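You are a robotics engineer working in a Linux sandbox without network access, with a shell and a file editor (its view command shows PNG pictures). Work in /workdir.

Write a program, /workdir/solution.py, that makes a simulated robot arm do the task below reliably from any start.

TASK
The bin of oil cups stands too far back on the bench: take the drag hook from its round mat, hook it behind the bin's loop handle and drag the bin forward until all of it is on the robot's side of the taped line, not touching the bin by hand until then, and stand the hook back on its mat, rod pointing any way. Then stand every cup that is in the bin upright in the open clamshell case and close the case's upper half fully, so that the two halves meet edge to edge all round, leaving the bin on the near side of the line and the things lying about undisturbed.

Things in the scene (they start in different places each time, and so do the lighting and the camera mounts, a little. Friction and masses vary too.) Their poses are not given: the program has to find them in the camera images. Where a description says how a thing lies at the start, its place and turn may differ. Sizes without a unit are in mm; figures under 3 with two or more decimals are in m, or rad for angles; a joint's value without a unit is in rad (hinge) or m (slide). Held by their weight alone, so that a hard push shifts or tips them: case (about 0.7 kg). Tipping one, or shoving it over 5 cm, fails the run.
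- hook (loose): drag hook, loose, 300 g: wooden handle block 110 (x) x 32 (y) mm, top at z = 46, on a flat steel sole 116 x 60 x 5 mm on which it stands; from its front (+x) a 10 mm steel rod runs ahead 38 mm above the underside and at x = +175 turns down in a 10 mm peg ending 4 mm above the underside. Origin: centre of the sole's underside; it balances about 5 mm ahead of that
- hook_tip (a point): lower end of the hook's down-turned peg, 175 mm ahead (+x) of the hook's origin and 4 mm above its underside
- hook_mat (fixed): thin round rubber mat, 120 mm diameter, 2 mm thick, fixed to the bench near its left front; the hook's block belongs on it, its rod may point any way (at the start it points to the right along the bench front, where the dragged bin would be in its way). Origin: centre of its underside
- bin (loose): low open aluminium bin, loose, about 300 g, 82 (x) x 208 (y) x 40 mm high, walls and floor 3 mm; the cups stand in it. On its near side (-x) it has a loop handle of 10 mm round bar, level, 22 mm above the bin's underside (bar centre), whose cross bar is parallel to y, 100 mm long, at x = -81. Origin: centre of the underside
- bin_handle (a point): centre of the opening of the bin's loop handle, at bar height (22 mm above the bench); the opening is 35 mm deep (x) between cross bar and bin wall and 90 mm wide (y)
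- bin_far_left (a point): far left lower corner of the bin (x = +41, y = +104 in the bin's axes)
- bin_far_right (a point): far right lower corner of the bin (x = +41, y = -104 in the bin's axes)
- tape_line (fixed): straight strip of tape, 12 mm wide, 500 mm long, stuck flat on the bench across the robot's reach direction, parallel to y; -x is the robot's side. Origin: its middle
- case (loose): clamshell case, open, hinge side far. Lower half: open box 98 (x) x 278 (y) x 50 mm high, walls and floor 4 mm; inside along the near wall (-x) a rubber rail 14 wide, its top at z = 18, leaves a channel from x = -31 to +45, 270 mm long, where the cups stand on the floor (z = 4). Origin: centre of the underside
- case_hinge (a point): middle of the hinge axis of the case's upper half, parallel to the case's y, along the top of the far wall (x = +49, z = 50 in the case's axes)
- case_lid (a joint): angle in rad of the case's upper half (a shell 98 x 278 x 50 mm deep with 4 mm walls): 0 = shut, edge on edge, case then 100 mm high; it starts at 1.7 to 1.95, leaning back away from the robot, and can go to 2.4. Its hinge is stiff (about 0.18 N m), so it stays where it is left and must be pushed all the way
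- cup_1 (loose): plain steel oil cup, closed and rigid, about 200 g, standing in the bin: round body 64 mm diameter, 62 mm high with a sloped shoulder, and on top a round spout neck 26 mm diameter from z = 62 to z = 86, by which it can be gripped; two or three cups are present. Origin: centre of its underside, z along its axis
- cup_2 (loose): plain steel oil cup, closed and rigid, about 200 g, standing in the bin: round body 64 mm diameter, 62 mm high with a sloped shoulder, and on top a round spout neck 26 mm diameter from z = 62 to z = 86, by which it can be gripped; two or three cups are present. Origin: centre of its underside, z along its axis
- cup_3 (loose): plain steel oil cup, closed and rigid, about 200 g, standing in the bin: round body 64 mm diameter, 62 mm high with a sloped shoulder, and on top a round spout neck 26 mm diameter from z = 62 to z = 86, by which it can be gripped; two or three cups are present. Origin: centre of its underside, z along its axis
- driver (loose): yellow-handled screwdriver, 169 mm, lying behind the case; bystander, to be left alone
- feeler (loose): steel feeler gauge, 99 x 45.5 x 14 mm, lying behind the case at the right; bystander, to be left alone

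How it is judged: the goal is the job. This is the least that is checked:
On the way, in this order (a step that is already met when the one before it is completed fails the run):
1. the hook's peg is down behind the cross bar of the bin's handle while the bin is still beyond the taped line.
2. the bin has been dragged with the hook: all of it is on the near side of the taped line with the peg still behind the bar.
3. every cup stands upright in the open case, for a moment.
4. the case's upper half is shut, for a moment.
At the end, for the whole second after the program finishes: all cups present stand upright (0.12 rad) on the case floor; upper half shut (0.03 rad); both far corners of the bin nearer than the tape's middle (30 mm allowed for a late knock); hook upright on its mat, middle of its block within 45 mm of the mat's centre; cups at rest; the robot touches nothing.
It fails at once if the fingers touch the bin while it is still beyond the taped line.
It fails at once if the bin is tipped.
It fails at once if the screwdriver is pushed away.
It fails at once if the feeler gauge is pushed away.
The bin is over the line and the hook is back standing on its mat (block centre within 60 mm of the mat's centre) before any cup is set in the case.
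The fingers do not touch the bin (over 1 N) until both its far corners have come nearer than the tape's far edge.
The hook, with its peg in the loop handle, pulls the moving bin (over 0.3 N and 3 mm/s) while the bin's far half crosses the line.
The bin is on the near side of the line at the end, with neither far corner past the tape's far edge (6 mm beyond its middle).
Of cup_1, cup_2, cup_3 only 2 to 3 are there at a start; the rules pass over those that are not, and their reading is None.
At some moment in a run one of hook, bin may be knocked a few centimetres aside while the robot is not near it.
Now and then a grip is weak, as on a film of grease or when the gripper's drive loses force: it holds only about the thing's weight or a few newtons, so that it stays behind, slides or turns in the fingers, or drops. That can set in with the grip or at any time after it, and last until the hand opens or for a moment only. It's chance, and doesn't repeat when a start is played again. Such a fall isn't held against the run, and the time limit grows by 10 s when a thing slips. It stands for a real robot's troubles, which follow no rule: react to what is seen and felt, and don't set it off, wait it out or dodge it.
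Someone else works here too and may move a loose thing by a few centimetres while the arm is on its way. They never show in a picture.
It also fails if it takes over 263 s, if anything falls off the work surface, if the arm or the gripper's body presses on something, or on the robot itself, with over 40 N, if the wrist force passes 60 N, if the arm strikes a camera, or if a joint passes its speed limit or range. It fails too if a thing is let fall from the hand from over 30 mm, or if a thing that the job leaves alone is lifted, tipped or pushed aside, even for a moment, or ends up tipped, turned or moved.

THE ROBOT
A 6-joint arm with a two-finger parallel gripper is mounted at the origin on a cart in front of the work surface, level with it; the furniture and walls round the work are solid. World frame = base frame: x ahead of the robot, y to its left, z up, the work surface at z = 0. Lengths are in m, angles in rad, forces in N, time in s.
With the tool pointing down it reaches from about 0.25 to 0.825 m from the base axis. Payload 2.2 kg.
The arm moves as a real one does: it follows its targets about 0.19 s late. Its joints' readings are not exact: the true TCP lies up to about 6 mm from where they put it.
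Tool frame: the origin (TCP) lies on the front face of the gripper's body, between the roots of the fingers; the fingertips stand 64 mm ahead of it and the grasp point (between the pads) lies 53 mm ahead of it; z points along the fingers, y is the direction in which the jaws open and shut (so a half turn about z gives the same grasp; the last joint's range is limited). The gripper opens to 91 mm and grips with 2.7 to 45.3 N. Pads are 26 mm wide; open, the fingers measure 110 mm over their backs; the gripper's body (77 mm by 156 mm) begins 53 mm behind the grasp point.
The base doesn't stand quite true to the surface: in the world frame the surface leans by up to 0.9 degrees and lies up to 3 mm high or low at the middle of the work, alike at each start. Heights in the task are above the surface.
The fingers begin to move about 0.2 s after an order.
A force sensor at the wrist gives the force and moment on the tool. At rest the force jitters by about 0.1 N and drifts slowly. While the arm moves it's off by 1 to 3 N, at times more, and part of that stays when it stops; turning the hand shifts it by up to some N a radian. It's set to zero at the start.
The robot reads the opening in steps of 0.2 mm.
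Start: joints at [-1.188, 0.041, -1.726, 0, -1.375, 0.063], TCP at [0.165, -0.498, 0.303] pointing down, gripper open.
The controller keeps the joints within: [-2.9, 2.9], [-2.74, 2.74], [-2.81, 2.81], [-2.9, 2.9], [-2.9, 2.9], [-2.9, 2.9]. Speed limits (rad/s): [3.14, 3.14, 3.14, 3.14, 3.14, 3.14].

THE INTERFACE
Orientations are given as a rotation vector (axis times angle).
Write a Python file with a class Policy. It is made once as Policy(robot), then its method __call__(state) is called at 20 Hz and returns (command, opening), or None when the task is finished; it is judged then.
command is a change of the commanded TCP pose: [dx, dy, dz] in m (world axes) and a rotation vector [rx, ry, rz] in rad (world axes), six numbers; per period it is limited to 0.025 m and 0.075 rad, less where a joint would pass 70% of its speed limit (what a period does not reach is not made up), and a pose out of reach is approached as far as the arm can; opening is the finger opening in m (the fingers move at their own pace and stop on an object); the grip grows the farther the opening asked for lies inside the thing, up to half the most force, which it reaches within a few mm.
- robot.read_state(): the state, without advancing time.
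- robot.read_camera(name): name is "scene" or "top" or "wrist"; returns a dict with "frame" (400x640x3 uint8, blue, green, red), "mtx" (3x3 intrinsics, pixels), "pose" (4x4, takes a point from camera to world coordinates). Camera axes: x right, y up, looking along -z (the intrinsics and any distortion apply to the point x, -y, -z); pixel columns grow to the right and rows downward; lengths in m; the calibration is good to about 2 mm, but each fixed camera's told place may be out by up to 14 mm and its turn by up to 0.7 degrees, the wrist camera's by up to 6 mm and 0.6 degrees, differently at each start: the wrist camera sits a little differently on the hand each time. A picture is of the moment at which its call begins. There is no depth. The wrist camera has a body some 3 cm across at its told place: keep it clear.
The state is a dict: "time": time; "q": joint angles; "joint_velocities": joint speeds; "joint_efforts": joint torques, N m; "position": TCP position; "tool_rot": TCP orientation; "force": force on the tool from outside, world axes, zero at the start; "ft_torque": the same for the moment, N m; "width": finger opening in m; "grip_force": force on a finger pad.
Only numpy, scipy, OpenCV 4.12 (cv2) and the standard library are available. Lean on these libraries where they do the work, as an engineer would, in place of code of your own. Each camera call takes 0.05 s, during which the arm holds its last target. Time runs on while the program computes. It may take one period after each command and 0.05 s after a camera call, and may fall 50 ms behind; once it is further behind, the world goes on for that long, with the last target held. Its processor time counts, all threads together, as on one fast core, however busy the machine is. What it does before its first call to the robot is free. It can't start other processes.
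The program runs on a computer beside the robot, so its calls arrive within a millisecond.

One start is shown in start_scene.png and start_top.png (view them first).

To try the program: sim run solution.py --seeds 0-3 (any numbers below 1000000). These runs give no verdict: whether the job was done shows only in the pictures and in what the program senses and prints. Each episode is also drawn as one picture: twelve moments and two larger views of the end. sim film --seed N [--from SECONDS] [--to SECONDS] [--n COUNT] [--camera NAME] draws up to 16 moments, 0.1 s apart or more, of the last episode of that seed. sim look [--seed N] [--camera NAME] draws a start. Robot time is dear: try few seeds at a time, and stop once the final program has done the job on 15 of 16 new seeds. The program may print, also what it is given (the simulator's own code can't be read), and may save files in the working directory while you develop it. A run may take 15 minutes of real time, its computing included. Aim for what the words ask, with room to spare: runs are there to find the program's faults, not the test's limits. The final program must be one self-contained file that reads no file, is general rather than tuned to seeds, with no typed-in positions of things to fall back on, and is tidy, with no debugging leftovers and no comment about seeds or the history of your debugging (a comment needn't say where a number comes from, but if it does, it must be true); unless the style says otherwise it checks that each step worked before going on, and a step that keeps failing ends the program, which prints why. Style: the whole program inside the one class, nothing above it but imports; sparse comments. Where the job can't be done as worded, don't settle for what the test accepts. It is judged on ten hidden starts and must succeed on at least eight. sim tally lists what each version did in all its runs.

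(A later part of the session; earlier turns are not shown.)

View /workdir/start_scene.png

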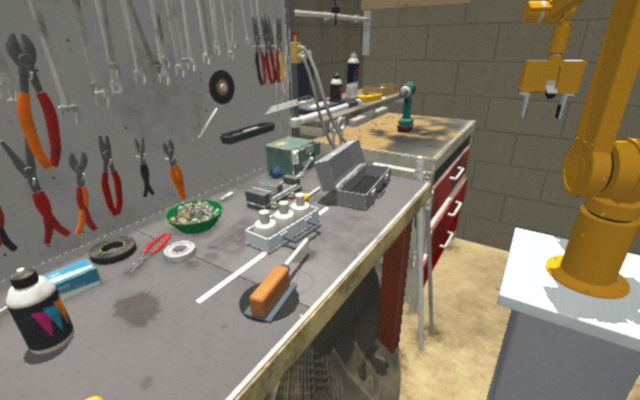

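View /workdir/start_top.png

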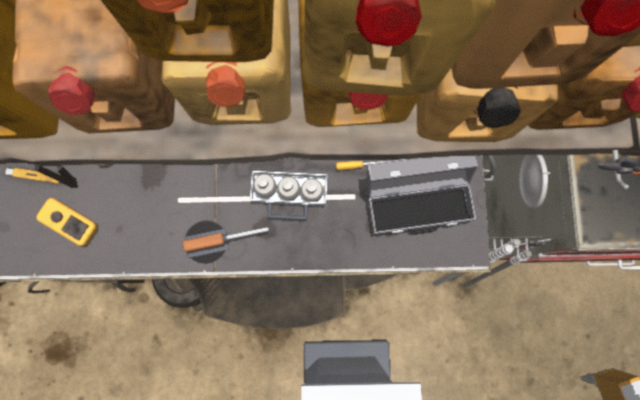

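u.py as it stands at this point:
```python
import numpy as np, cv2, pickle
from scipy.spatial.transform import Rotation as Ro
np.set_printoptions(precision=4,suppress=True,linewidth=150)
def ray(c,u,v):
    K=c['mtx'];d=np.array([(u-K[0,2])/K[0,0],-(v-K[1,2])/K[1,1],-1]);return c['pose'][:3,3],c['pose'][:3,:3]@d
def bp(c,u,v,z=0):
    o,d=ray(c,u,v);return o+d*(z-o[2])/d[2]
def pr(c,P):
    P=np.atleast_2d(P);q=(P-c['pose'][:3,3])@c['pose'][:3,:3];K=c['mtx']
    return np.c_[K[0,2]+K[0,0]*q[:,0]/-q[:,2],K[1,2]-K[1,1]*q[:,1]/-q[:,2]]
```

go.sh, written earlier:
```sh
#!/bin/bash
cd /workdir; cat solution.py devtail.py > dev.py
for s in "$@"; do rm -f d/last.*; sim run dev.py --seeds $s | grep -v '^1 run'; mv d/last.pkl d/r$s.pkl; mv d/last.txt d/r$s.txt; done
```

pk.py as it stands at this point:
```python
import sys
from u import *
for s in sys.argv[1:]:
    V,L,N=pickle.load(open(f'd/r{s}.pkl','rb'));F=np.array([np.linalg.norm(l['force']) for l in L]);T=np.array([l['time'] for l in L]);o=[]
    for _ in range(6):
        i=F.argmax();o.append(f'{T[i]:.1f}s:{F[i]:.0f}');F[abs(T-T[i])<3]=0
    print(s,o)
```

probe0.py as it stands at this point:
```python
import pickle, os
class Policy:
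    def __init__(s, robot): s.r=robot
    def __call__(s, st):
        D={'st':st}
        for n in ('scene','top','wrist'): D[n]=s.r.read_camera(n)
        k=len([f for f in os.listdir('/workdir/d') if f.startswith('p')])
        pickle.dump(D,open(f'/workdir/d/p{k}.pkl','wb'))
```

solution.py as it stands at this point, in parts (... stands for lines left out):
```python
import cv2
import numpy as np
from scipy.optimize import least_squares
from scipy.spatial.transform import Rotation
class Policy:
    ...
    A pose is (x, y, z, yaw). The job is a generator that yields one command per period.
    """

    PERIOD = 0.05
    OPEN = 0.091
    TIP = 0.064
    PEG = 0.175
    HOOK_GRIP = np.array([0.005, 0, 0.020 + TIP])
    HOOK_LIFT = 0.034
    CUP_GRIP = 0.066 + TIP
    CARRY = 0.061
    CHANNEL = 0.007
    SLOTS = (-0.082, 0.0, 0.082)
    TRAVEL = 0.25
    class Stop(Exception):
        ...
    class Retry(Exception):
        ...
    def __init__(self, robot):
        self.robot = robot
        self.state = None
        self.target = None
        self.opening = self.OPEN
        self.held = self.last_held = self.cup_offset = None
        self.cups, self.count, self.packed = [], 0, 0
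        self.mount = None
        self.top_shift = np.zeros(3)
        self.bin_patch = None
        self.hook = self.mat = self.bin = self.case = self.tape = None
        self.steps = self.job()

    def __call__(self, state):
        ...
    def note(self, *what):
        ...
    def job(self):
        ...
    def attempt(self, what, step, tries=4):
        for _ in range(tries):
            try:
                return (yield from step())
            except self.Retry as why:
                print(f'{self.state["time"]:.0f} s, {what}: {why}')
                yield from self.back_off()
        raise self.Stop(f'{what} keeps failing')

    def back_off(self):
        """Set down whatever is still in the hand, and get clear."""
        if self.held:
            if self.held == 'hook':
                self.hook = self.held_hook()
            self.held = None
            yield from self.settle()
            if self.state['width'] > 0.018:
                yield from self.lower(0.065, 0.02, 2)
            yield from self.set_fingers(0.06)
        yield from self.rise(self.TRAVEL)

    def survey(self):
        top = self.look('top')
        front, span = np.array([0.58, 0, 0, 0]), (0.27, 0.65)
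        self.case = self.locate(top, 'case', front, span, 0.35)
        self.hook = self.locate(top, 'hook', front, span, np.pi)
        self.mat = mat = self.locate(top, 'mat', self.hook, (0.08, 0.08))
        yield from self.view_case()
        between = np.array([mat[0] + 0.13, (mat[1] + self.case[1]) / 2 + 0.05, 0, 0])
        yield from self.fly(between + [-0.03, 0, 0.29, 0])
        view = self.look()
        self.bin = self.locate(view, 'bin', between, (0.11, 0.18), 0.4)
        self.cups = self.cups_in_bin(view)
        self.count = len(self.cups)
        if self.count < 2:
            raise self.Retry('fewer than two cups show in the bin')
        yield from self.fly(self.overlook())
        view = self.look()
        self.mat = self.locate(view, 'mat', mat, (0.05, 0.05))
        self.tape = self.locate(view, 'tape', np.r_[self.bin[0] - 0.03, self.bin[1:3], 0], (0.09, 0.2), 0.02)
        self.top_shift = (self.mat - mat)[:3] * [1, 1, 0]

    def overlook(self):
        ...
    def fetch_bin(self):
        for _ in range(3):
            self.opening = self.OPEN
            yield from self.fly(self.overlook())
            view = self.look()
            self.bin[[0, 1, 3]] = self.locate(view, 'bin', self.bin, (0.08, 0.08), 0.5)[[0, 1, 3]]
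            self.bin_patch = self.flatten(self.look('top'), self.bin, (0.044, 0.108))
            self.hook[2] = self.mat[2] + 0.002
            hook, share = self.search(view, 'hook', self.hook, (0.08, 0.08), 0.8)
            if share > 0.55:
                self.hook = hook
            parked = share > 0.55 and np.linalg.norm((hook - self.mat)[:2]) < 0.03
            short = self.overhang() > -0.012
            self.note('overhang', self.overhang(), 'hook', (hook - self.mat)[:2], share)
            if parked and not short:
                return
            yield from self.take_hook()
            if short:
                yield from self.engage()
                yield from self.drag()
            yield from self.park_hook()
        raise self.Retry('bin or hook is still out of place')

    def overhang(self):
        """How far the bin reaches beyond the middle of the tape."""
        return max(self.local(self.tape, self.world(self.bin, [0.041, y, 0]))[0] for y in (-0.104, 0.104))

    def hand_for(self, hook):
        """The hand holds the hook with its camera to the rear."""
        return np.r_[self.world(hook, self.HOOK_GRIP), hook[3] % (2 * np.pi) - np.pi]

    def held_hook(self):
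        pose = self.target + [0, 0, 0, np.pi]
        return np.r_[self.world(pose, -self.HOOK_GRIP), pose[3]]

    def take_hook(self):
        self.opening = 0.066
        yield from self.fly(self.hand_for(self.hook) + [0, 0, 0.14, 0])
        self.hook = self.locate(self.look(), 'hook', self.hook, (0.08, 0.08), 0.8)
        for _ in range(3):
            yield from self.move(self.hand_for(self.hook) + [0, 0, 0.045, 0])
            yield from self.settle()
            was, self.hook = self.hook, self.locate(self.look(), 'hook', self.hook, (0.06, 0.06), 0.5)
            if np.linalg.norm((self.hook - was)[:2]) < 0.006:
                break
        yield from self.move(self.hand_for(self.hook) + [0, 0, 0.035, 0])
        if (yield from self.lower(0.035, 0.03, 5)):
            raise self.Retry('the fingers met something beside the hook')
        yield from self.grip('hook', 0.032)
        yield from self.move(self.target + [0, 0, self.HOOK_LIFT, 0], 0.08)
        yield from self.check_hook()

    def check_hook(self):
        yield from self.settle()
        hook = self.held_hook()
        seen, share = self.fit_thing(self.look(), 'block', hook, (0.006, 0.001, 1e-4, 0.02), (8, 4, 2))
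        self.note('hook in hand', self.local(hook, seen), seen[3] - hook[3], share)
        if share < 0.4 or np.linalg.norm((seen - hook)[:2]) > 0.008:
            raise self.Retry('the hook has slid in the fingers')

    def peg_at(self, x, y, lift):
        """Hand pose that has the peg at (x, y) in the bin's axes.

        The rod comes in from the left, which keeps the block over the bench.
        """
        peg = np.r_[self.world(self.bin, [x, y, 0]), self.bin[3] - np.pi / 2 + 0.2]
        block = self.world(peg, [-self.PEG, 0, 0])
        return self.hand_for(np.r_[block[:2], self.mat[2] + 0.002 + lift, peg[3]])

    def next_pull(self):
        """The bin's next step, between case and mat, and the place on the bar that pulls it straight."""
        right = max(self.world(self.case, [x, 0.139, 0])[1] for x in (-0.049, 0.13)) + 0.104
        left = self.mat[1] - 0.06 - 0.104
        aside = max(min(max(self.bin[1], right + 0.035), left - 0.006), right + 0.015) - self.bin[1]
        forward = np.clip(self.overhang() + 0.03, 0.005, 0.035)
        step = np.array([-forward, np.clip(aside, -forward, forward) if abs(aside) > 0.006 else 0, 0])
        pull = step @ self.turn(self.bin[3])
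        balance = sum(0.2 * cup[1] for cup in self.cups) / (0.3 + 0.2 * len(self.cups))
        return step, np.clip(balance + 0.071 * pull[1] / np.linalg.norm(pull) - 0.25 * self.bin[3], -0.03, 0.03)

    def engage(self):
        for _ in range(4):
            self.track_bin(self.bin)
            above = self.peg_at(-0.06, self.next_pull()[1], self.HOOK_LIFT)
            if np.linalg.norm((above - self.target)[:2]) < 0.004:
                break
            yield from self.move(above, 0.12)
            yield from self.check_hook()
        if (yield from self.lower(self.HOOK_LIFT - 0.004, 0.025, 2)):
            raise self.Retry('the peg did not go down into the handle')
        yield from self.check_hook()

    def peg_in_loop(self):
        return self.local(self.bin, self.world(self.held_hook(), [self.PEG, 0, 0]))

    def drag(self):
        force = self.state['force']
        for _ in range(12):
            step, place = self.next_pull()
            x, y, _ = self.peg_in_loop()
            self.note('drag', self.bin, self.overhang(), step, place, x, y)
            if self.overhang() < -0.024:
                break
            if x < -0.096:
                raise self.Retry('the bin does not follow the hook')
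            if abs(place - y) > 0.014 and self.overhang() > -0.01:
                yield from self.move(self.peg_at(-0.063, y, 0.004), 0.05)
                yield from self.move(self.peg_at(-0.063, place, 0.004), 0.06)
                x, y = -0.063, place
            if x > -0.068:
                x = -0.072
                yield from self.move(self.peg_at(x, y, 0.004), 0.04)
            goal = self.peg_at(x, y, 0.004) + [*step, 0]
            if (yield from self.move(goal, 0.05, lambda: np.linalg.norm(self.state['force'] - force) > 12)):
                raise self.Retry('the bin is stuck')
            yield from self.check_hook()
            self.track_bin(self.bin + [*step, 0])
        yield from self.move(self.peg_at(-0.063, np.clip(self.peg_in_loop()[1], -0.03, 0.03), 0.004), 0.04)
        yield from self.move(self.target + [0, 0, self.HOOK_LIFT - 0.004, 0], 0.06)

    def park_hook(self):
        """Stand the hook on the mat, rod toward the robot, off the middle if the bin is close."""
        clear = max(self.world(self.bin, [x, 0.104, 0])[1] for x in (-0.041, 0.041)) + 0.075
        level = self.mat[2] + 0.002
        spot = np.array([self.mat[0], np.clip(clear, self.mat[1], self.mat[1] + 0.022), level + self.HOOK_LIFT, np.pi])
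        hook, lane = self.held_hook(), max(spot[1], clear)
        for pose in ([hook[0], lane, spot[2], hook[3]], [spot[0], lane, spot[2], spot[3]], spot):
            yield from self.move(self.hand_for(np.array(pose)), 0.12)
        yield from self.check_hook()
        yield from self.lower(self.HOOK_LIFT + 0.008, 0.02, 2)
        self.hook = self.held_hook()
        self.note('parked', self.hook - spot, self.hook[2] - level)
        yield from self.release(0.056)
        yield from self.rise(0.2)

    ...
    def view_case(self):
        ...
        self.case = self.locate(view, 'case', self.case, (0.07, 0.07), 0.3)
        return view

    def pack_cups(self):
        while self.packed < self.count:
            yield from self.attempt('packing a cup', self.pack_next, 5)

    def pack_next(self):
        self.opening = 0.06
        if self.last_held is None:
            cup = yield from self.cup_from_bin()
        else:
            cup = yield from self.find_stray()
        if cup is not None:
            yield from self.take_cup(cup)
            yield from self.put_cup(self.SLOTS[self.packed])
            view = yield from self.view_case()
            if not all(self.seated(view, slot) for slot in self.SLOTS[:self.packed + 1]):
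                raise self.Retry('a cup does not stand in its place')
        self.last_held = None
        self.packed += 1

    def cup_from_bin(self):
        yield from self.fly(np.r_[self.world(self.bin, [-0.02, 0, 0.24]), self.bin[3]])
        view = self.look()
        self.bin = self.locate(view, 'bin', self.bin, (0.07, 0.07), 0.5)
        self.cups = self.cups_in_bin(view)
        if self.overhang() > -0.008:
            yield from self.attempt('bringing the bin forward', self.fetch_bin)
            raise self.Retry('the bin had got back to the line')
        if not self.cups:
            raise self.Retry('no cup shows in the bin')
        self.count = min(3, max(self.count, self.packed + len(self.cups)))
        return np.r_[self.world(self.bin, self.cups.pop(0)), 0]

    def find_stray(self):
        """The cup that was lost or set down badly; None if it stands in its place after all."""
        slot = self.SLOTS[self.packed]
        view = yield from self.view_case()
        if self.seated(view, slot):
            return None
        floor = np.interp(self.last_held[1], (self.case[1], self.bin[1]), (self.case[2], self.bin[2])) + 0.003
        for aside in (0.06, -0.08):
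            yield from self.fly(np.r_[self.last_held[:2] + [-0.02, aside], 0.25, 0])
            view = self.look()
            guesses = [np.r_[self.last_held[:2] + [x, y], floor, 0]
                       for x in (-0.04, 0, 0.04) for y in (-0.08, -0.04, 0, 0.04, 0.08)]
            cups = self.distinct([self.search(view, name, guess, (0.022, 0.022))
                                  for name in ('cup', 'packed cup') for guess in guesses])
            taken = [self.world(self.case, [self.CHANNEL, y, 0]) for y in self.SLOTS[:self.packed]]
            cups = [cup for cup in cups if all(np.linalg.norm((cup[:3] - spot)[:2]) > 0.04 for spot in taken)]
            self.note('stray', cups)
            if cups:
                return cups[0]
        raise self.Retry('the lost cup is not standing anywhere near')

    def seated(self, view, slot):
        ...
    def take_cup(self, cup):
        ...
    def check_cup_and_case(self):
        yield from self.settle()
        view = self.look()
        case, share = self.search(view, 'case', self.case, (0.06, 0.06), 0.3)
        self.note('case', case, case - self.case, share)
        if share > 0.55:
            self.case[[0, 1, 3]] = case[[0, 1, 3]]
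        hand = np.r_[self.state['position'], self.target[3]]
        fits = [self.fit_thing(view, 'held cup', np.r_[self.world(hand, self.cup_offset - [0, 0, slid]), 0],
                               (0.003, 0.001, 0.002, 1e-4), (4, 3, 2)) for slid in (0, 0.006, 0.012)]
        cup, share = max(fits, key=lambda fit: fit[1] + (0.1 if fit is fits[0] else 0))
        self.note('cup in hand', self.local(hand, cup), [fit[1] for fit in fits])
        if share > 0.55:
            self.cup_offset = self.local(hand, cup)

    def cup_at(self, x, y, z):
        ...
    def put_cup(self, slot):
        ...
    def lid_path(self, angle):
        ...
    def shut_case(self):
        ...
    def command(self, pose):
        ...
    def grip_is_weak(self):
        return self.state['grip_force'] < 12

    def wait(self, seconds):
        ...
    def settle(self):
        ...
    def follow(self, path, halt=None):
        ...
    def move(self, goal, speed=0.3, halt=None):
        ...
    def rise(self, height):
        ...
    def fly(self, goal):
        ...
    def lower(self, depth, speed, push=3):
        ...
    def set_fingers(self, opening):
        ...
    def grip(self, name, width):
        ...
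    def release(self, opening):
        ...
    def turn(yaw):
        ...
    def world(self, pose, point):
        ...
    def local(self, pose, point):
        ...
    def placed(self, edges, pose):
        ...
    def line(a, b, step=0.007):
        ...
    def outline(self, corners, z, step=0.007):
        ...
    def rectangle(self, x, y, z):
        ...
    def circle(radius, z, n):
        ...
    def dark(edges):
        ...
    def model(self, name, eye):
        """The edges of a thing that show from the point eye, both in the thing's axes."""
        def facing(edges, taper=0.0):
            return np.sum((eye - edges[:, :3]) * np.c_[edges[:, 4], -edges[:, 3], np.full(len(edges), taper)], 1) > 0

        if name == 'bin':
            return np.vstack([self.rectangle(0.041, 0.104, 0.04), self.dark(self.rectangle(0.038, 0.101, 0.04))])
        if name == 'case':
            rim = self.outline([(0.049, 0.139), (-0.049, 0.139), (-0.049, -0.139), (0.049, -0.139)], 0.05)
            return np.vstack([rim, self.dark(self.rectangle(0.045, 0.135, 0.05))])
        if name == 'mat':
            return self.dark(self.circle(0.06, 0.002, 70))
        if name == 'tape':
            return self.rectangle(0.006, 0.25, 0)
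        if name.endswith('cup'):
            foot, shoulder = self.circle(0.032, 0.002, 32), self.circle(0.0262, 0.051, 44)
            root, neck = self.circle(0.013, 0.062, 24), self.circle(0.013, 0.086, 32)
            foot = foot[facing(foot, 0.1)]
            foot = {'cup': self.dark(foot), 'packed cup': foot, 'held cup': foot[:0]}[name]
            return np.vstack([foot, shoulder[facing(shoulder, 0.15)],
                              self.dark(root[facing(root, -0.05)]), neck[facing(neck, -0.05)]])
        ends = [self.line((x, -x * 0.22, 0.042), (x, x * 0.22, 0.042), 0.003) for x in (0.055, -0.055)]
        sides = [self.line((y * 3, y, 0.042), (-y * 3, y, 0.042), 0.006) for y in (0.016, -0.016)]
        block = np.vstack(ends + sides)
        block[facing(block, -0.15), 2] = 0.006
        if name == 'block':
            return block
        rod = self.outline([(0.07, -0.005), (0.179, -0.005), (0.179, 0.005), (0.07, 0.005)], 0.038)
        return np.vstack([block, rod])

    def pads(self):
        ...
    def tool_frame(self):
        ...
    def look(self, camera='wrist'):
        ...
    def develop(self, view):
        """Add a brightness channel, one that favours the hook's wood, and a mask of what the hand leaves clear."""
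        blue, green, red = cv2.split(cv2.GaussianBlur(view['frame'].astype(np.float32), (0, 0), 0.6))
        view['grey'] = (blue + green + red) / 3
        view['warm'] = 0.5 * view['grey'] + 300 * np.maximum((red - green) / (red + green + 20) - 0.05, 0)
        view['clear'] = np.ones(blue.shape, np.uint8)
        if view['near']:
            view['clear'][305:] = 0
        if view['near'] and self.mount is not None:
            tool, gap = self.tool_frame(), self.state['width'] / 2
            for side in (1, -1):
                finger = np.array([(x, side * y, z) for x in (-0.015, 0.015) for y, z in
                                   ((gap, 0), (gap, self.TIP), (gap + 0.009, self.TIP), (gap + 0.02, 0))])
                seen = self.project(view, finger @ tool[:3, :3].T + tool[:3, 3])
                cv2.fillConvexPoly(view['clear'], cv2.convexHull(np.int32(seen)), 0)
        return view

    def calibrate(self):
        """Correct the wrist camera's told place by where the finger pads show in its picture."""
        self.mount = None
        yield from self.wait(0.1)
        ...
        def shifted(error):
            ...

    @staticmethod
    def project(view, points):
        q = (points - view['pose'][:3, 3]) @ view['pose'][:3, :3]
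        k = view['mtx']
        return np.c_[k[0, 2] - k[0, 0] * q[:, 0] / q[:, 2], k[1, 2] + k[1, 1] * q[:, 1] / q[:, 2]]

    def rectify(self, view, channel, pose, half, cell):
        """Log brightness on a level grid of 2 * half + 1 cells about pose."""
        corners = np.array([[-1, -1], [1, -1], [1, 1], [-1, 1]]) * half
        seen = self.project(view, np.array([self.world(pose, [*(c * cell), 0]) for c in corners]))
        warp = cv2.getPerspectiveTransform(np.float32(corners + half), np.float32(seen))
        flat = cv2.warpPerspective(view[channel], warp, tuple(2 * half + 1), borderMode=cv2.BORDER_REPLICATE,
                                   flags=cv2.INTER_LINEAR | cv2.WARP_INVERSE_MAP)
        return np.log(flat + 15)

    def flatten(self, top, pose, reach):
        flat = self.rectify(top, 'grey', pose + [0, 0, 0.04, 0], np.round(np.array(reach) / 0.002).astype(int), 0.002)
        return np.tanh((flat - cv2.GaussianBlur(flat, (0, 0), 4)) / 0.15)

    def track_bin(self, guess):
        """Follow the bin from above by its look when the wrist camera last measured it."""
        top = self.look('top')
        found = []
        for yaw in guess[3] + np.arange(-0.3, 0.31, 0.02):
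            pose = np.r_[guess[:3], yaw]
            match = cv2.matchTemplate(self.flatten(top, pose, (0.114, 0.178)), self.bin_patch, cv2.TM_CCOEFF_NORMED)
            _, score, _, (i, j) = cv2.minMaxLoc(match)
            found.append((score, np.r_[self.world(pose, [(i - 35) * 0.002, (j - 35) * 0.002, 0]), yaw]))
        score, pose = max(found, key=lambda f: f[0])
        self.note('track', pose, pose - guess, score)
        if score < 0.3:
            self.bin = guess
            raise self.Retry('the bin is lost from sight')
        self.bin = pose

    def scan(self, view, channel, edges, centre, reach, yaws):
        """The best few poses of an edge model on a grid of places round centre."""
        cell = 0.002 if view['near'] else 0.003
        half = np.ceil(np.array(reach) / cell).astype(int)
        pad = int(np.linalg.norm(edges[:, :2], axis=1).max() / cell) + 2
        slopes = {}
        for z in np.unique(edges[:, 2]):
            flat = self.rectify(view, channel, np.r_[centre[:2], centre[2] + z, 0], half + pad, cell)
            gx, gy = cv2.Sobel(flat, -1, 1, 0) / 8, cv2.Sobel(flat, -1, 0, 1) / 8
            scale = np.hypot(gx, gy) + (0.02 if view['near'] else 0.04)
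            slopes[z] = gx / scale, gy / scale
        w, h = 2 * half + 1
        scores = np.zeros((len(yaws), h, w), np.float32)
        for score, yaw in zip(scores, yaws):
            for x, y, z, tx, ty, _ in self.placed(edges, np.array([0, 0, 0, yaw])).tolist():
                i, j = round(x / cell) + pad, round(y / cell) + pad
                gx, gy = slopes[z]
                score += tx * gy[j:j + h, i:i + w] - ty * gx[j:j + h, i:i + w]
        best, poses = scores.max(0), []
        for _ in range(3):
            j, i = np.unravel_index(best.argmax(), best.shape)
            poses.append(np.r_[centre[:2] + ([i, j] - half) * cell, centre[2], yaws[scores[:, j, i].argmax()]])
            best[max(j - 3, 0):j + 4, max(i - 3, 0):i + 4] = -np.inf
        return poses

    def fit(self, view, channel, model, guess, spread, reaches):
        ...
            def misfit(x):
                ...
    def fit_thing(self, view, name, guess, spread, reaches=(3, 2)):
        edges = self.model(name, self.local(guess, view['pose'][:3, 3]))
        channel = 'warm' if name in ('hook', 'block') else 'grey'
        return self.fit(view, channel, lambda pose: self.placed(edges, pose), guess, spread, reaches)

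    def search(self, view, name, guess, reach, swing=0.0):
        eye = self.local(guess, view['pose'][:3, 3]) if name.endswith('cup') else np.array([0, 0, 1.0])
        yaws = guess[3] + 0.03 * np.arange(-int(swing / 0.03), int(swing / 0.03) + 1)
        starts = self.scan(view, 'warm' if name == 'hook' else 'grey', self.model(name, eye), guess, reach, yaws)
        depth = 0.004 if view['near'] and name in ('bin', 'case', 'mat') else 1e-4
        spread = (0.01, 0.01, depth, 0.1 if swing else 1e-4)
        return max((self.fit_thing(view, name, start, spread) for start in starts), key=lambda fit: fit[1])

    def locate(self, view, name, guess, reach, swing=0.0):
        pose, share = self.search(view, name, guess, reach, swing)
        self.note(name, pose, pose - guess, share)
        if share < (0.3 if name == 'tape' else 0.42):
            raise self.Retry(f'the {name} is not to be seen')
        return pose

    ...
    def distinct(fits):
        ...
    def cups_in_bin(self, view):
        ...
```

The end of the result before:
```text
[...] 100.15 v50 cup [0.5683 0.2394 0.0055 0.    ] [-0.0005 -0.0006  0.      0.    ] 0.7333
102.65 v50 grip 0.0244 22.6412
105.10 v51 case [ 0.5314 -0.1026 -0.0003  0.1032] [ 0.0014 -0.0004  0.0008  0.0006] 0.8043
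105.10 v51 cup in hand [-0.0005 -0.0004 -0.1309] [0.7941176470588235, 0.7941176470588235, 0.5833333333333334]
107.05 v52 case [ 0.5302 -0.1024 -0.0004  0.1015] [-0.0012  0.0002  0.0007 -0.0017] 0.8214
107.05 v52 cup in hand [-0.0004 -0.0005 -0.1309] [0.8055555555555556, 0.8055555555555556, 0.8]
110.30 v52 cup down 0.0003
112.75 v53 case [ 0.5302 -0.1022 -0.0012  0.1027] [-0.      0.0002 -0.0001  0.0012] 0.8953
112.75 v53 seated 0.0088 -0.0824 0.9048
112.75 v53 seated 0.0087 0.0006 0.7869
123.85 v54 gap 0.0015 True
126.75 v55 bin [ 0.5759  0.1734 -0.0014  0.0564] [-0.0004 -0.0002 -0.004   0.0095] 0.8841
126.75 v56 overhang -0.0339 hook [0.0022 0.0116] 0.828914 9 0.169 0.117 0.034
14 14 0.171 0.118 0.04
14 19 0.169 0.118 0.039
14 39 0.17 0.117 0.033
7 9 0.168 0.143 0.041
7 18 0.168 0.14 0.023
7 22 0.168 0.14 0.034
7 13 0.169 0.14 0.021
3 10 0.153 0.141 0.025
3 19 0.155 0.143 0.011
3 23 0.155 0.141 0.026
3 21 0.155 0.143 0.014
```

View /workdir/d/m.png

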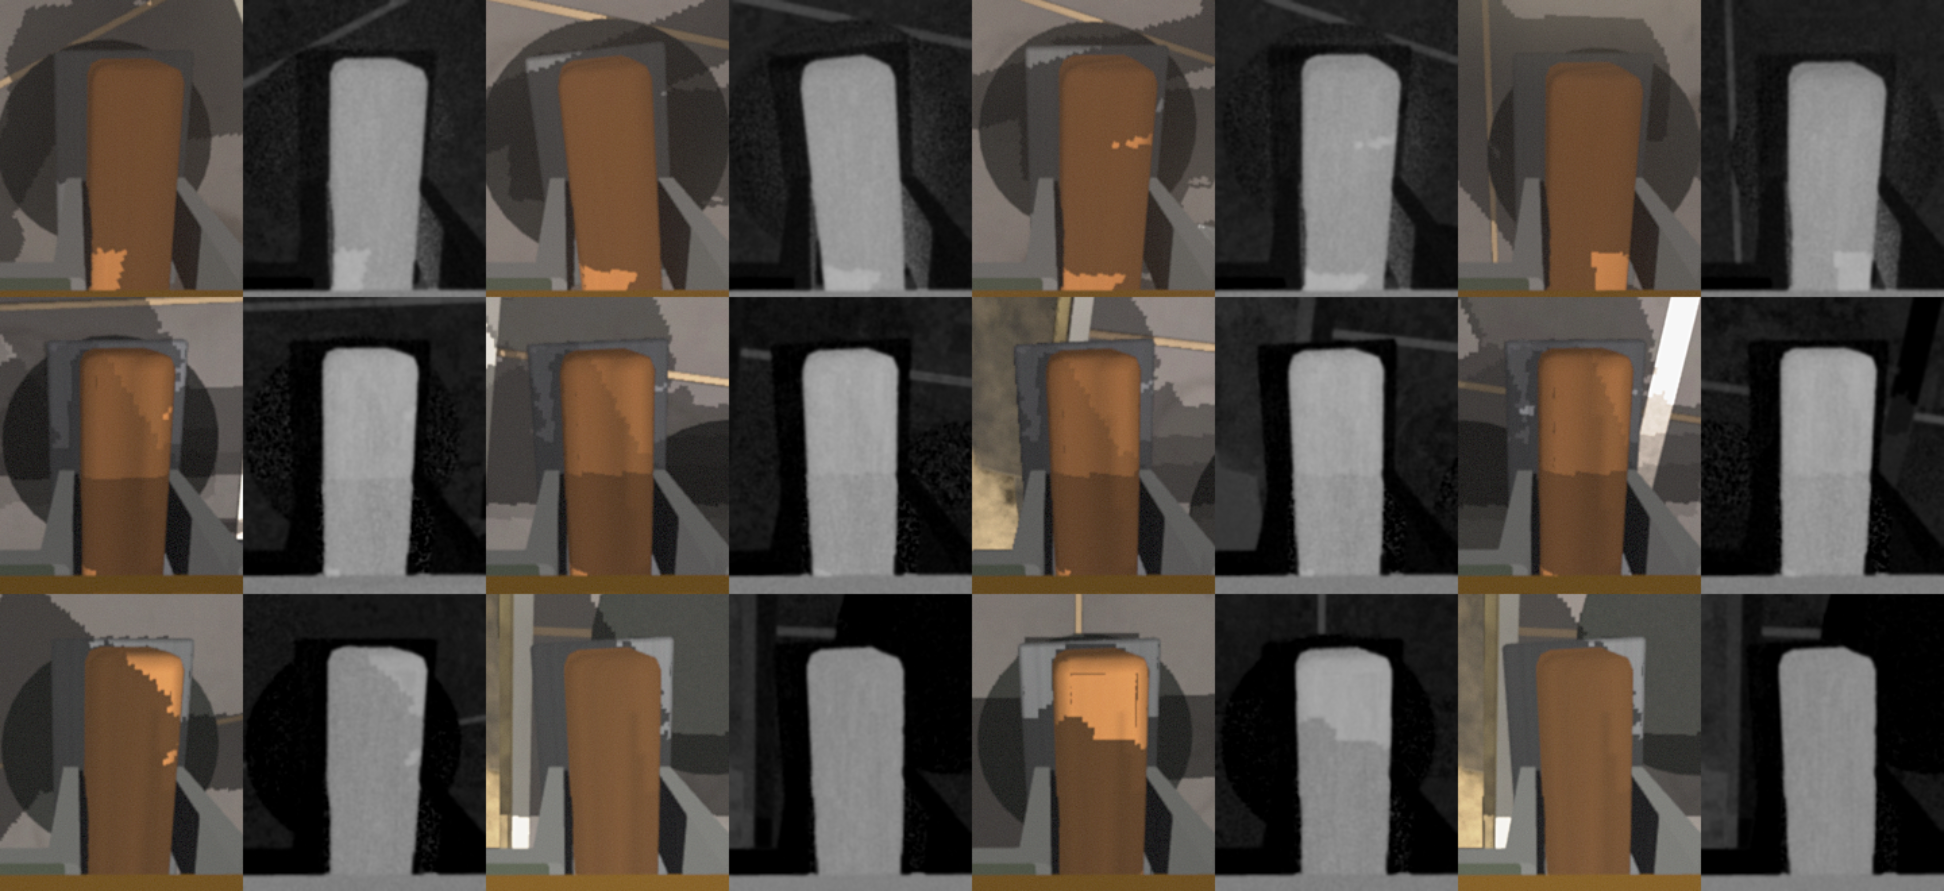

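```bash
cd /workdir; python3 - <<'E'
from u import *
import re
from solution import Policy
P=Policy(None)
def dev(v): P.state=v['st'];return P.develop(dict(v))
def fl(top,pose,reach,sig):
    f=P.rectify(top,'grey',pose+[0,0,.04,0],np.round(np.array(reach)/.002).astype(int),.002)
    return np.tanh((f-cv2.GaussianBlur(f,(0,0),sig))/.2) if sig else f
for s,v0,b0 in ((7,6,[.7122,.2186,.002,-.0341]),(14,25,[.6787,.2076,.003,.0311]),(3,6,[.6874,.1648,0,-.0713])):
    V,L,N=pickle.load(open(f'd/r{s}.pkl','rb'))
    tq=[(l['time'],abs(l['ft_torque'][2]),l['width']) for l in L if l['grip_force']>20 and l['width']>.03];print('seed',s,'max torque',max(tq,key=lambda t:t[1]),max(t[2] for t in tq))
    tr=[]
    for n in N:
        m=re.match(r'\s*\S+ v(\d+) track \[(.*)\] \[(.*)\]',n)
        if m and int(m[1])>v0: tr.append((int(m[1]),np.array(m[2].split(),float),np.array(m[3].split(),float)))
    for sig,inc,reach in ((4,0,(.044,.108)),(4,1,(.044,.108)),(12,1,(.05,.114)),(12,0,(.05,.114))):
        b=np.array(b0);old=b.copy();patch=fl(dev(V[v0]),b,reach,sig);o=[]
        for i,p,d in tr:
            g=b+(p-d-old)*[1,1,0,0];old=p;top=dev(V[i]);F=[]
            for yaw in g[3]+np.arange(-.24,.25,.02):
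                q=np.r_[g[:3],yaw];m=cv2.matchTemplate(fl(top,q,np.add(reach,.02),sig),patch,cv2.TM_CCOEFF_NORMED);_,sc,_,(a,c)=cv2.minMaxLoc(m)
                F.append((sc,np.r_[P.world(q,[(a-10)*.002,(c-10)*.002,0]),yaw]))
            sc,b=max(F,key=lambda f:f[0]);o.append(f'{b[0]*1e3:.0f},{b[1]*1e3:.0f},{b[3]:.2f}({sc:.2f})')
            if inc: patch=fl(top,b,reach,sig)
        print(sig,inc,' '.join(o[2:]))
print('truth 7: 562,155,.15   14: 576,173,.05   3: 573,166,-.07')
E
```

```text
seed 7 max torque (26.0, np.float64(1.0642803839776245), 0.032600000000000004) 0.032600000000000004
4 0 673,195,0.03(0.60) 640,166,-0.05(0.53) 609,159,-0.05(0.60) 599,176,-0.09(0.46) 563,155,0.15(0.38)
4 1 673,195,0.03(0.60) 640,166,-0.07(0.78) 607,159,-0.07(0.71) 579,161,-0.05(0.81) 559,157,0.09(0.80)
12 1 675,195,0.05(0.63) 642,166,-0.05(0.84) 611,159,-0.05(0.67) 581,161,-0.05(0.76) 560,157,0.09(0.91)
12 0 675,195,0.05(0.63) 642,166,-0.03(0.63) 609,159,-0.01(0.53) 585,160,0.03(0.60) 578,156,0.07(0.56)
seed 14 max torque (71.2083, np.float64(0.724667781257498), 0.032) 0.0342
4 0 641,185,0.03(0.54) 608,176,0.09(0.37) 579,174,0.05(0.55)
4 1 641,187,0.03(0.56) 608,176,0.07(0.38) 579,174,0.07(0.54)
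12 1 641,187,0.05(0.74) 608,176,0.09(0.59) 576,174,0.09(0.71)
12 0 641,185,0.05(0.75) 614,173,-0.03(0.54) 576,173,0.03(0.77)
seed 3 max torque (19.9167, np.float64(1.080791080267914), 0.0328) 0.0328
4 0 660,166,-0.07(0.77) 620,166,-0.07(0.72) 580,166,-0.07(0.67) 573,166,-0.07(0.66)
4 1 660,166,-0.07(0.77) 620,166,-0.07(0.75) 580,166,-0.07(0.74) 573,166,-0.07(0.81)
12 1 660,166,-0.09(0.81) 620,166,-0.09(0.83) 580,166,-0.09(0.84) 573,166,-0.09(0.93)
12 0 660,166,-0.09(0.82) 620,166,-0.09(0.78) 580,168,-0.07(0.76) 573,166,-0.07(0.77)
truth 7: 562,155,.15   14: 576,173,.05   3: 573,166,-.07
```

```bash
cd /workdir; python3 - <<'E'
s=open('solution.py').read()
def rep(a,b):
    global s
    assert s.count(a)==1,a
    s=s.replace(a,b)
def between(a,b,new):
    global s
    i=s.index(a);j=s.index(b);s=s[:i]+new+s[j:]
between("    def back_off(self):","    def survey(self):",'''    def report(self, trouble):
        print(f'{self.state["time"]:.0f} s: {trouble}')

    def back_off(self):
        """Set down whatever is still in the hand, well on the bench, and get clear."""
        held, self.held = self.held, None
        if held and self.state['width'] > 0.02:
            if held == 'hook' and self.target[0] < self.mat[0] - 0.03:
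                yield from self.move(self.target + [0.02, 0, 0, 0], 0.08)
            yield from self.settle()
            if self.state['width'] > 0.02:
                yield from self.lower(0.065, 0.02, 2)
        if held:
            yield from self.set_fingers(0.056)
        if held == 'hook':
            self.hook = self.held_hook()
        yield from self.rise(self.TRAVEL)

''')
rep("""                print(f'{self.state["time"]:.0f} s, {what}: {why}')""","""                self.report(f'{what}: {why}')""")
rep("self.bin_patch = self.flatten(self.look('top'), self.bin, (0.044, 0.108))","self.bin_patch = self.flatten(self.look('top'), self.bin, 0)")
rep('''            if short:
                yield from self.engage()
                yield from self.drag()
''','''            if short and (yield from self.engage()):
                yield from self.drag()
''')
rep("        for _ in range(3):\n            self.opening = self.OPEN","        for _ in range(4):\n            self.opening = self.OPEN")
between("    def hand_for(self, hook):","    def peg_at(",'''    def hand_for(self, hook):
        """The hand holds the hook with its camera to the rear."""
        return np.r_[self.world(hook, self.hook_grip), (hook[3] - self.twist) % (2 * np.pi) - np.pi]

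    def held_hook(self):
        pose = self.target + [0, 0, 0, np.pi + self.twist]
        return np.r_[self.world(pose, -self.hook_grip), pose[3]]

    def take_hook(self):
        self.opening, self.hook_grip, self.twist = 0.056, np.array(self.HOOK_GRIP), 0.0
        yield from self.fly(self.hand_for(self.hook) + [0, 0, 0.14, 0])
        self.hook = self.locate(self.look(), 'hook', self.hook, (0.09, 0.09), 0.9)
        for _ in range(3):
            yield from self.move(self.hand_for(self.hook) + [0, 0, 0.04, 0])
            yield from self.settle()
            was, self.hook = self.hook, self.locate(self.look(), 'hook', self.hook, (0.07, 0.07), 0.5)
            if np.linalg.norm((self.hook - was)[:2]) < 0.006:
                break
        yield from self.move(self.hand_for(self.hook) + [0, 0, 0.028, 0])
        if (yield from self.lower(0.028, 0.025, 4)):
            raise self.Retry('the fingers met something beside the hook')
        yield from self.grip('hook', 0.032)
        self.block_at_grip = self.block_in_hand()
        yield from self.move(self.target + [0, 0, self.HOOK_LIFT, 0], 0.08)
        yield from self.check_hook()

    def block_in_hand(self):
        """How far the wooden block reaches toward the camera, and its turn, in the hand's axes."""
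        top = np.r_[self.state['position'] - [0, 0, self.HOOK_GRIP[2] - 0.044], self.target[3]]
        wood = self.rectify(self.look(), 'wood', top, np.array([90, 45]), 0.001)[:, 95:] > 0.5
        reach = np.flatnonzero(wood.sum(0) > 18)
        if len(reach) < 30:
            raise self.Retry('the hook is not between the fingers')
        side = reach[:-10]
        middle = np.arange(len(wood)) @ wood[:, side] / wood[:, side].sum(0)
        return np.array([reach[-1] * 0.001, np.arctan(np.polyfit(side, middle, 1)[0])])

    def check_hook(self):
        yield from self.settle()
        slide, self.twist = self.block_in_hand() - self.block_at_grip
        self.note('hook in hand', slide, self.twist, self.state['ft_torque'][2], self.state['width'])
        if abs(slide) > 0.006 or abs(self.twist) > 0.15:
            raise self.Retry('the hook has shifted in the fingers')

''')
s=s.replace("self.opening, self.hook_grip, self.twist = 0.056, np.array(self.HOOK_GRIP), 0.0","self.opening, self.twist = 0.056, 0.0").replace("self.hook_grip","self.HOOK_GRIP")
rep("np.array([0.005, 0, 0.020 + TIP])","np.array([0.005, 0, 0.025 + TIP])")
rep("        self.bin_patch = None\n","        self.bin_patch = self.block_at_grip = None\n        self.twist = 0.0\n")
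between("    def engage(self):","    def park_hook(self):",'''    def engage(self):
        for _ in range(4):
            if not self.track_bin(self.bin, 0.07):
                self.report('the bin is lost from sight')
                return False
            above = self.peg_at(-0.06, self.next_pull()[1], self.HOOK_LIFT)
            if np.linalg.norm((above - self.target)[:2]) < 0.004:
                break
            yield from self.move(above, 0.12)
            yield from self.check_hook()
        if (yield from self.lower(self.HOOK_LIFT - 0.004, 0.025, 2)):
            self.report('the peg does not go down into the handle')
            yield from self.move(above, 0.06)
            return False
        yield from self.check_hook()
        return True

    def drag(self):
        force, moment = self.state['force'], self.state['ft_torque'][2]
        for _ in range(10):
            step, place = self.next_pull()
            x, y, _ = self.local(self.bin, self.world(self.held_hook(), [self.PEG, 0, 0]))
            self.note('drag', self.bin, self.overhang(), step, place, x, y)
            if self.overhang() < -0.024:
                break
            if abs(place - y) > 0.014 and self.overhang() > -0.01:
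                yield from self.move(self.peg_at(-0.063, y, 0.004), 0.05)
                yield from self.move(self.peg_at(-0.063, place, 0.004), 0.06)
                x, y = -0.063, place
            if x > -0.067:
                x = -0.072
                yield from self.move(self.peg_at(x, y, 0.004), 0.04)
            goal = self.peg_at(x, y, 0.004) + [*step, 0]
            stuck = yield from self.move(goal, 0.05, lambda: np.linalg.norm(self.state['force'] - force) > 13)
            pulling = abs(self.state['ft_torque'][2] - moment) > 0.06
            yield from self.check_hook()
            if not self.track_bin(self.bin + [*step, 0], 0.02) or stuck or not pulling:
                self.report('the bin does not follow the hook')
                break
        yield from self.move(self.target + [0.009, 0, 0, 0], 0.04)
        yield from self.move(self.target + [0, 0, self.HOOK_LIFT - 0.004, 0], 0.06)
        yield from self.check_hook()

''')
between("    def rectify(self","    def scan(self",'''    def rectify(self, view, channel, pose, half, cell):
        """A channel seen straight from above, on a level grid of 2 * half + 1 cells about pose."""
        corners = np.array([[-1, -1], [1, -1], [1, 1], [-1, 1]]) * half
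        seen = self.project(view, np.array([self.world(pose, [*(c * cell), 0]) for c in corners]))
        warp = cv2.getPerspectiveTransform(np.float32(corners + half), np.float32(seen))
        return cv2.warpPerspective(view[channel], warp, tuple(2 * half + 1), borderMode=cv2.BORDER_REPLICATE,
                                   flags=cv2.INTER_LINEAR | cv2.WARP_INVERSE_MAP)

    def flatten(self, top, pose, margin):
        """Local contrast over a bin at pose, with a margin of so many 2 mm cells."""
        flat = np.log(15 + self.rectify(top, 'grey', pose + [0, 0, 0.04, 0], np.array([25, 57]) + margin, 0.002))
        return np.tanh((flat - cv2.GaussianBlur(flat, (0, 0), 12)) / 0.2)

    def track_bin(self, guess, reach):
        """Follow the bin from one top picture to the next; returns whether it was found."""
        top, margin = self.look('top'), round(reach / 0.002)
        found = []
        for yaw in guess[3] + 0.02 * np.arange(-15, 16):
            pose = np.r_[guess[:3], yaw]
            match = cv2.matchTemplate(self.flatten(top, pose, margin), self.bin_patch, cv2.TM_CCOEFF_NORMED)
            _, score, _, cell = cv2.minMaxLoc(match)
            found.append((score, np.r_[self.world(pose, [*(np.array(cell) - margin) * 0.002, 0]), yaw]))
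        score, pose = max(found, key=lambda f: f[0])
        self.note('track', pose, pose - guess, score)
        self.bin = pose if score > 0.4 else guess
        self.bin_patch = self.flatten(top, self.bin, 0)
        return score > 0.4

''')
rep("flat = self.rectify(view, channel, np.r_[centre[:2], centre[2] + z, 0], half + pad, cell)","flat = np.log(15 + self.rectify(view, channel, np.r_[centre[:2], centre[2] + z, 0], half + pad, cell))")
rep("        best, poses = scores.max(0), []\n","""        best, poses = scores.max(0), []
        if channel == 'warm':
            best += len(edges) * self.rectify(view, 'wood', np.r_[centre[:2], centre[2] + 0.044, 0], half, cell)
""")
rep('''        view['warm'] = 0.5 * view['grey'] + 300 * np.maximum((red - green) / (red + green + 20) - 0.05, 0)
        view['clear'] = np.ones(blue.shape, np.uint8)
''','''        view['clear'] = np.ones(blue.shape, np.uint8)
''')
rep('''cv2.convexHull(np.int32(seen)), 0)
''','''cv2.convexHull(np.int32(seen)), 0)
        orange = (red - green) / (red + green + 20)
        view['warm'] = 0.5 * view['grey'] + 300 * np.maximum(orange - 0.05, 0)
        view['wood'] = np.float32(orange > 0.105)
        if view['near']:
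            view['wood'][300:] = 0
''')
rep('"""Add a brightness channel, one that favours the hook\'s wood, and a mask of what the hand leaves clear."""','"""Add brightness, a channel that favours the hook\'s wood, and masks of wood and of the clear view."""')
rep("        if name == 'block':\n            return block\n","")
rep("'warm' if name in ('hook', 'block') else","'warm' if name == 'hook' else")
rep("else 1e-4\n        spread = (0.01, 0.01, depth, 0.1 if swing else 1e-4)","else 0\n        spread = (0.01, 0.01, depth, 0.1 if swing else 0)")
rep("(0.003, 0.001, 0.002, 1e-4)","(0.003, 0.001, 0.002, 0)")
rep("self.state['grip_force'] < 12","self.state['grip_force'] < 18")
rep("        if share < (0.3 if name == 'tape' else 0.42):","        if share < 0.5:")
between("    def pack_next(self):","    def cup_from_bin(self):",'''    def pack_next(self):
        self.opening = 0.06
        before = self.packed
        if self.last_held is None:
            cup = yield from self.cup_from_bin()
        else:
            yield from self.count_packed()
            if self.packed > before:
                self.last_held = None
                return
            cup = yield from self.find_stray()
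        yield from self.take_cup(cup)
        yield from self.put_cup(self.SLOTS[self.packed])
        before = self.packed
        yield from self.count_packed()
        if self.packed <= before:
            self.last_held = self.world(self.case, [0, self.SLOTS[self.packed], 0])
            raise self.Retry('a cup does not stand in its place')
        self.last_held = None

    def count_packed(self):
        view = yield from self.view_case()
        self.packed = 0
        while self.packed < self.count and self.seated(view, self.SLOTS[self.packed]):
            self.packed += 1

''')
rep('''        """The cup that was lost or set down badly; None if it stands in its place after all."""
        slot = self.SLOTS[self.packed]
        view = yield from self.view_case()
        if self.seated(view, slot):
            return None
''','''        """The cup that was lost or set down badly."""
''')
rep("        while self.packed < self.count:\n            yield from self.attempt('packing a cup', self.pack_next, 5)\n","""        for _ in range(self.count + 2):
            yield from self.attempt('packing a cup', self.pack_next, 5)
            if self.packed == self.count:
                return
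        raise self.Stop('the cups do not stay in their places')
""")
open('solution.py','w').write(s)
E
cat > toptest.py <<'E'
from u import *
from solution import Policy
for k in range(20):
    D=pickle.load(open(f'd/p{k}.pkl','rb'))
    class Rb:
        def read_camera(s,n): return D[n]
    P=Policy(Rb());P.state=D['st'];t=P.look('top');f,sp=np.array([.58,0,0,0]),(.27,.65)
    c=P.search(t,'case',f,sp,.35);h=P.search(t,'hook',f,sp,np.pi);m=P.search(t,'mat',h[0],(.08,.08))
    b,g,r=cv2.split(cv2.GaussianBlur(t['frame'].astype(np.float32),(0,0),.6));u,v=P.project(t,h[0][None,:3]+[0,0,.04])[0].astype(int)
    print(k,c[0][[0,1,3]],round(c[1],2),h[0][[0,1,3]],round(h[1],2),m[0][:2],round(m[1],2),((r-g)/(r+g+20))[v,u].round(3))
E
python3 toptest.py; ./go.sh 7 12; python3 pk.py 7 12; grep -hE 'hook|drag|track|gap|seated|down' d/r7.txt d/r12.txt
```

```text
0 [ 0.5636 -0.1739 -0.126 ] 0.94 [ 0.5506  0.3815 -1.8226] 0.91 [0.5565 0.3729] 0.79 0.188
1 [ 0.5903 -0.1293  0.1072] 0.73 [ 0.5578  0.4059 -1.6628] 0.9 [0.5517 0.4092] 0.86 0.189
2 [ 0.5513 -0.1264 -0.1013] 0.93 [ 0.5716  0.3848 -1.4919] 0.89 [0.5684 0.3847] 0.73 0.143
3 [ 0.5767 -0.1996  0.0206] 0.9 [ 0.5436  0.3855 -1.7776] 0.9 [0.5409 0.3802] 0.87 0.182
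4 [ 0.583  -0.0979 -0.1102] 0.77 [ 0.5475  0.3488 -1.7208] 0.91 [0.5387 0.3418] 0.87 0.104
5 [ 0.5657 -0.1481 -0.0598] 0.87 [ 0.5639  0.3539 -1.4707] 0.9 [0.556 0.345] 0.9 0.158
6 [ 0.6088 -0.1938 -0.0239] 0.94 [ 0.5489  0.3466 -1.8142] 0.91 [0.539  0.3401] 0.89 0.146
7 [ 0.5889 -0.105  -0.0604] 0.94 [ 0.578   0.3198 -1.5937] 1.0 [0.5794 0.3189] 0.74 0.193
8 [ 0.5101 -0.1911  0.0613] 0.83 [ 0.5715  0.3318 -1.7543] 0.89 [0.5759 0.3197] 0.81 0.121
9 [ 0.5494 -0.1743  0.0615] 0.86 [ 0.5886  0.4086 -1.5608] 0.9 [0.5831 0.3977] 0.87 0.16
10 [ 0.5378 -0.2085 -0.09  ] 0.79 [ 0.5803  0.3839 -1.9742] 0.91 [0.5738 0.3789] 0.76 0.164
11 [ 0.5542 -0.2043 -0.1114] 0.85 [ 0.544   0.4158 -1.4117] 0.78 [0.5464 0.4226] 0.83 0.167
12 [ 0.5347 -0.0315 -0.0853] 0.9 [ 0.5648  0.4549 -1.2548] 0.72 [0.5674 0.4593] 0.8 0.18
13 [ 0.6326 -0.0745 -0.0627] 0.92 [ 0.5588  0.4614 -1.5275] 0.9 [0.5606 0.454 ] 0.87 0.18
14 [ 0.5259 -0.0935  0.0946] 0.79 [ 0.5533  0.3467 -2.0398] 0.9 [0.5493 0.351 ] 0.8 0.192
15 [ 0.5888 -0.1427 -0.1076] 0.95 [ 0.545   0.3933 -1.5644] 0.9 [0.5354 0.4028] 0.81 0.128
16 [ 0.5265 -0.1871 -0.0365] 0.95 [ 0.5341  0.3689 -1.4658] 0.9 [0.5304 0.3584] 0.89 0.102
17 [ 0.5957 -0.1192 -0.035 ] 0.77 [ 0.5618  0.4337 -1.9361] 0.91 [0.5494 0.4309] 0.87 0.19
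18 [ 0.5598 -0.1488 -0.1022] 0.74 [ 0.5862  0.3779 -1.5574] 0.93 [0.5778 0.3706] 0.86 0.179
19 [ 0.5898 -0.141  -0.1004] 0.87 [ 0.5761  0.4312 -1.9647] 0.93 [0.5722 0.4279] 0.87 0.181
seed 7: ran (97.25 s, 2.15 s of it while the program computed)
  peaks (forces smoothed over 0.04 s; joint_speed as a share of its limit): {'wrist_N': 13.11, 'joint_speed': 0.41}; upsets: ['hook knocked at 36.5 s']
seed 7 drawn, picture: /workdir/pics/film_33_7.png
seed 12: ran (96.25 s, 2.05 s of it while the program computed)
  peaks (forces smoothed over 0.04 s; joint_speed as a share of its limit): {'wrist_N': 16.18, 'joint_speed': 0.39}; upsets: ['hook knocked at 34.5 s']
seed 12 drawn, picture: /workdir/pics/film_34_12.png
7 ['93.1s:13', '62.8s:13', '34.5s:11', '46.5s:11', '79.3s:9', '26.0s:7']
12 ['61.2s:16', '78.2s:16', '91.8s:15', '32.3s:9', '44.5s:8', '24.5s:7']
  0.10 v1 hook [ 0.578   0.3197  0.     -1.5932] [-0.002   0.3197  0.     -1.5932] 1.0000
  8.01 v6 overhang 0.1000 hook [-0.0019  0.0002] 0.9420
 10.52 v7 hook [ 0.5773  0.3235  0.005  -1.5892] [ 0.0035 -0.0012  0.     -0.0019] 0.9848
 11.67 v8 hook [ 0.5768  0.3225  0.005  -1.5907] [-0.0005 -0.001   0.     -0.0016] 0.8333
 15.27 v10 hook in hand 0.0000 0.0087 0.0106 0.0320
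 15.27 v11 track [ 0.7122  0.2186  0.0024 -0.0341] [0. 0. 0. 0.] 0.9712
 16.57 v12 hook in hand 0.0000 -0.0013 0.0147 0.0320
 16.57 v13 track [ 0.7122  0.2186  0.0024 -0.0341] [0. 0. 0. 0.] 0.9675
 18.62 v14 hook in hand 0.0000 0.0012 0.0118 0.0320
 18.62 v14 drag [ 0.7122  0.2186  0.0024 -0.0341] 0.1000 [-0.035 -0.035  0.   ] -0.0247 -0.0612 -0.0249
 20.92 v15 hook in hand 0.0000 0.0105 0.7949 0.0320
 20.92 v16 track [0.6747 0.1955 0.0024 0.0459] [-0.0025  0.0119  0.      0.08  ] 0.6166
 20.92 v16 drag [0.6747 0.1955 0.0024 0.0459] 0.0608 [-0.035 -0.035  0.   ] -0.0300 -0.0702 -0.0309
 23.07 v17 hook in hand 0.0000 0.0172 0.7561 0.0320
 23.07 v18 track [ 0.6419  0.1664  0.0024 -0.0341] [ 0.0022  0.0059  0.     -0.08  ] 0.8435
 23.07 v18 drag [ 0.6419  0.1664  0.0024 -0.0341] 0.0290 [-0.035  -0.0068  0.    ] 0.0112 -0.0684 -0.0421
 26.87 v19 hook in hand 0.0000 0.0362 0.8123 0.0324
 26.87 v20 track [ 0.6069  0.1596  0.0024 -0.0141] [0.   0.   0.   0.02] 0.5828
 26.87 v20 drag [ 0.6069  0.1596  0.0024 -0.0141] -0.0081 [-0.0219  0.      0.    ] 0.0212 -0.0686 0.0133
 27.92 v21 hook in hand -0.0010 0.0319 0.7930 0.0324
 27.92 v22 track [0.585  0.1616 0.0024 0.0059] [-0.     0.002  0.     0.02 ] 0.6645
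 27.92 v22 drag [0.585  0.1616 0.0024 0.0059] -0.0321 [-0.005  0.     0.   ] 0.0176 -0.0690 0.0125
 29.42 v23 hook in hand 0.0000 0.0207 0.0057 0.0322
 32.17 v24 hook in hand -0.0010 0.0196 0.0061 0.0322
 36.97 v26 overhang -0.0309 hook [-0.0368 -0.0026] 0.6567
 38.17 v27 hook [0.5435 0.3219 0.005  3.2265] [0.0046 0.0001 0.     0.0404] 0.7647
 39.32 v28 hook [0.5428 0.322  0.005  3.2065] [-0.0007  0.0001  0.     -0.0201] 0.9350
 42.97 v30 hook in hand -0.0010 -0.0008 0.0001 0.0320
 44.12 v31 hook in hand 0.0000 0.0076 0.0076 0.0320
 48.92 v33 overhang -0.0310 hook [0.0002 0.0152] 0.7949
 62.67 v38 cup down -0.0030
 65.28 v39 seated 0.0083 -0.0815 0.8462
 65.28 v39 seated 0.0021 -0.0115 0.3934
 79.33 v44 cup down -0.0032
 81.73 v45 seated 0.0082 -0.0815 0.8615
 81.73 v45 seated 0.0082 0.0005 0.8361
 92.98 v46 gap 0.0010 True
 95.73 v48 overhang -0.0308 hook [0.0002 0.0151] 0.8077
  0.10 v1 hook [ 0.5648  0.4548  0.     -1.2546] [-0.0152  0.4548  0.     -1.2546] 0.7195
  8.15 v6 overhang 0.1062 hook [ 0.0004 -0.0191] 0.6471
 11.00 v7 hook [ 0.5597  0.4484  0.0067 -1.2318] [-0.0028  0.0132  0.     -0.0051] 0.9714
 12.15 v8 hook [ 0.5593  0.4485  0.0067 -1.2404] [-0.0004  0.0001  0.     -0.0086] 0.7927
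 15.80 v10 hook in hand 0.0000 0.0002 -0.0070 0.0320
 15.80 v11 track [0.7122 0.1993 0.0009 0.0382] [0. 0. 0. 0.] 0.9567
 17.05 v12 hook in hand 0.0000 -0.0015 -0.0082 0.0320
 17.05 v13 track [0.7122 0.1993 0.0009 0.0382] [0. 0. 0. 0.] 0.9575
 19.10 v14 hook in hand 0.0000 -0.0008 -0.0082 0.0320
 19.10 v14 drag [0.7122 0.1993 0.0009 0.0382] 0.1062 [-0.035  0.035  0.   ] 0.0300 -0.0602 0.0300
 21.40 v15 hook in hand -0.0010 0.0052 0.5976 0.0320
 21.40 v16 track [ 0.674   0.2226  0.0009 -0.1018] [-0.0032 -0.0117  0.     -0.14  ] 0.8429
 21.40 v16 drag [ 0.674   0.2226  0.0009 -0.1018] 0.0774 [-0.035   0.0215  0.    ] 0.0300 -0.0725 0.0320
 22.70 v17 hook in hand -0.0010 0.0087 0.7875 0.0320
 22.70 v18 track [ 0.6387  0.2421  0.0009 -0.1418] [-0.0003 -0.002   0.     -0.04  ] 0.8324
 22.70 v18 drag [ 0.6387  0.2421  0.0009 -0.1418] 0.0463 [-0.035  0.     0.   ] 0.0300 -0.0732 0.0312
 23.90 v19 hook in hand -0.0010 0.0112 0.8909 0.0320
 23.90 v20 track [ 0.6101  0.2519  0.0009 -0.0418] [0.0064 0.0097 0.     0.1   ] 0.8196
 23.90 v20 drag [ 0.6101  0.2519  0.0009 -0.0418] 0.0079 [-0.035  0.     0.   ] 0.0263 -0.0753 0.0284
 25.80 v21 hook in hand -0.0010 0.0101 0.8877 0.0320
 25.80 v22 track [0.575  0.2599 0.0009 0.0182] [-0.0001  0.008   0.      0.06  ] 0.8456
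 25.80 v22 drag [0.575  0.2599 0.0009 0.0182] -0.0323 [-0.005  0.     0.   ] 0.0155 -0.0736 0.0248
 27.30 v23 hook in hand -0.0010 0.0090 -0.0153 0.0320
 29.85 v24 hook in hand -0.0010 0.0080 -0.0024 0.0320
 34.85 v26 overhang -0.0266 hook [0.0507 0.0077] 0.7927
 36.05 v27 hook [0.6129 0.4615 0.0067 3.147 ] [ 0.0001 -0.0003  0.      0.007 ] 0.9848
 37.20 v28 hook [0.6123 0.4608 0.0067 3.1441] [-0.0006 -0.0007  0.     -0.0029] 0.8943
 40.85 v30 hook in hand 0.0000 0.0014 0.0050 0.0320
 42.10 v31 hook in hand 0.0000 0.0008 0.0042 0.0320
 47.15 v33 overhang -0.0266 hook [0.0005 0.0009] 0.8077
 61.05 v38 cup down -0.0016
 63.65 v39 seated 0.0081 -0.0818 0.8594
 63.65 v39 seated 0.0026 0.0034 0.3607
 77.97 v44 cup down -0.0008
 80.42 v45 seated 0.0080 -0.0817 0.8594
 80.42 v45 seated 0.0078 0.0010 0.8500
 91.77 v46 gap 0.0006 True
 94.72 v48 overhang -0.0266 hook [0.0007 0.001 ] 0.7436
```

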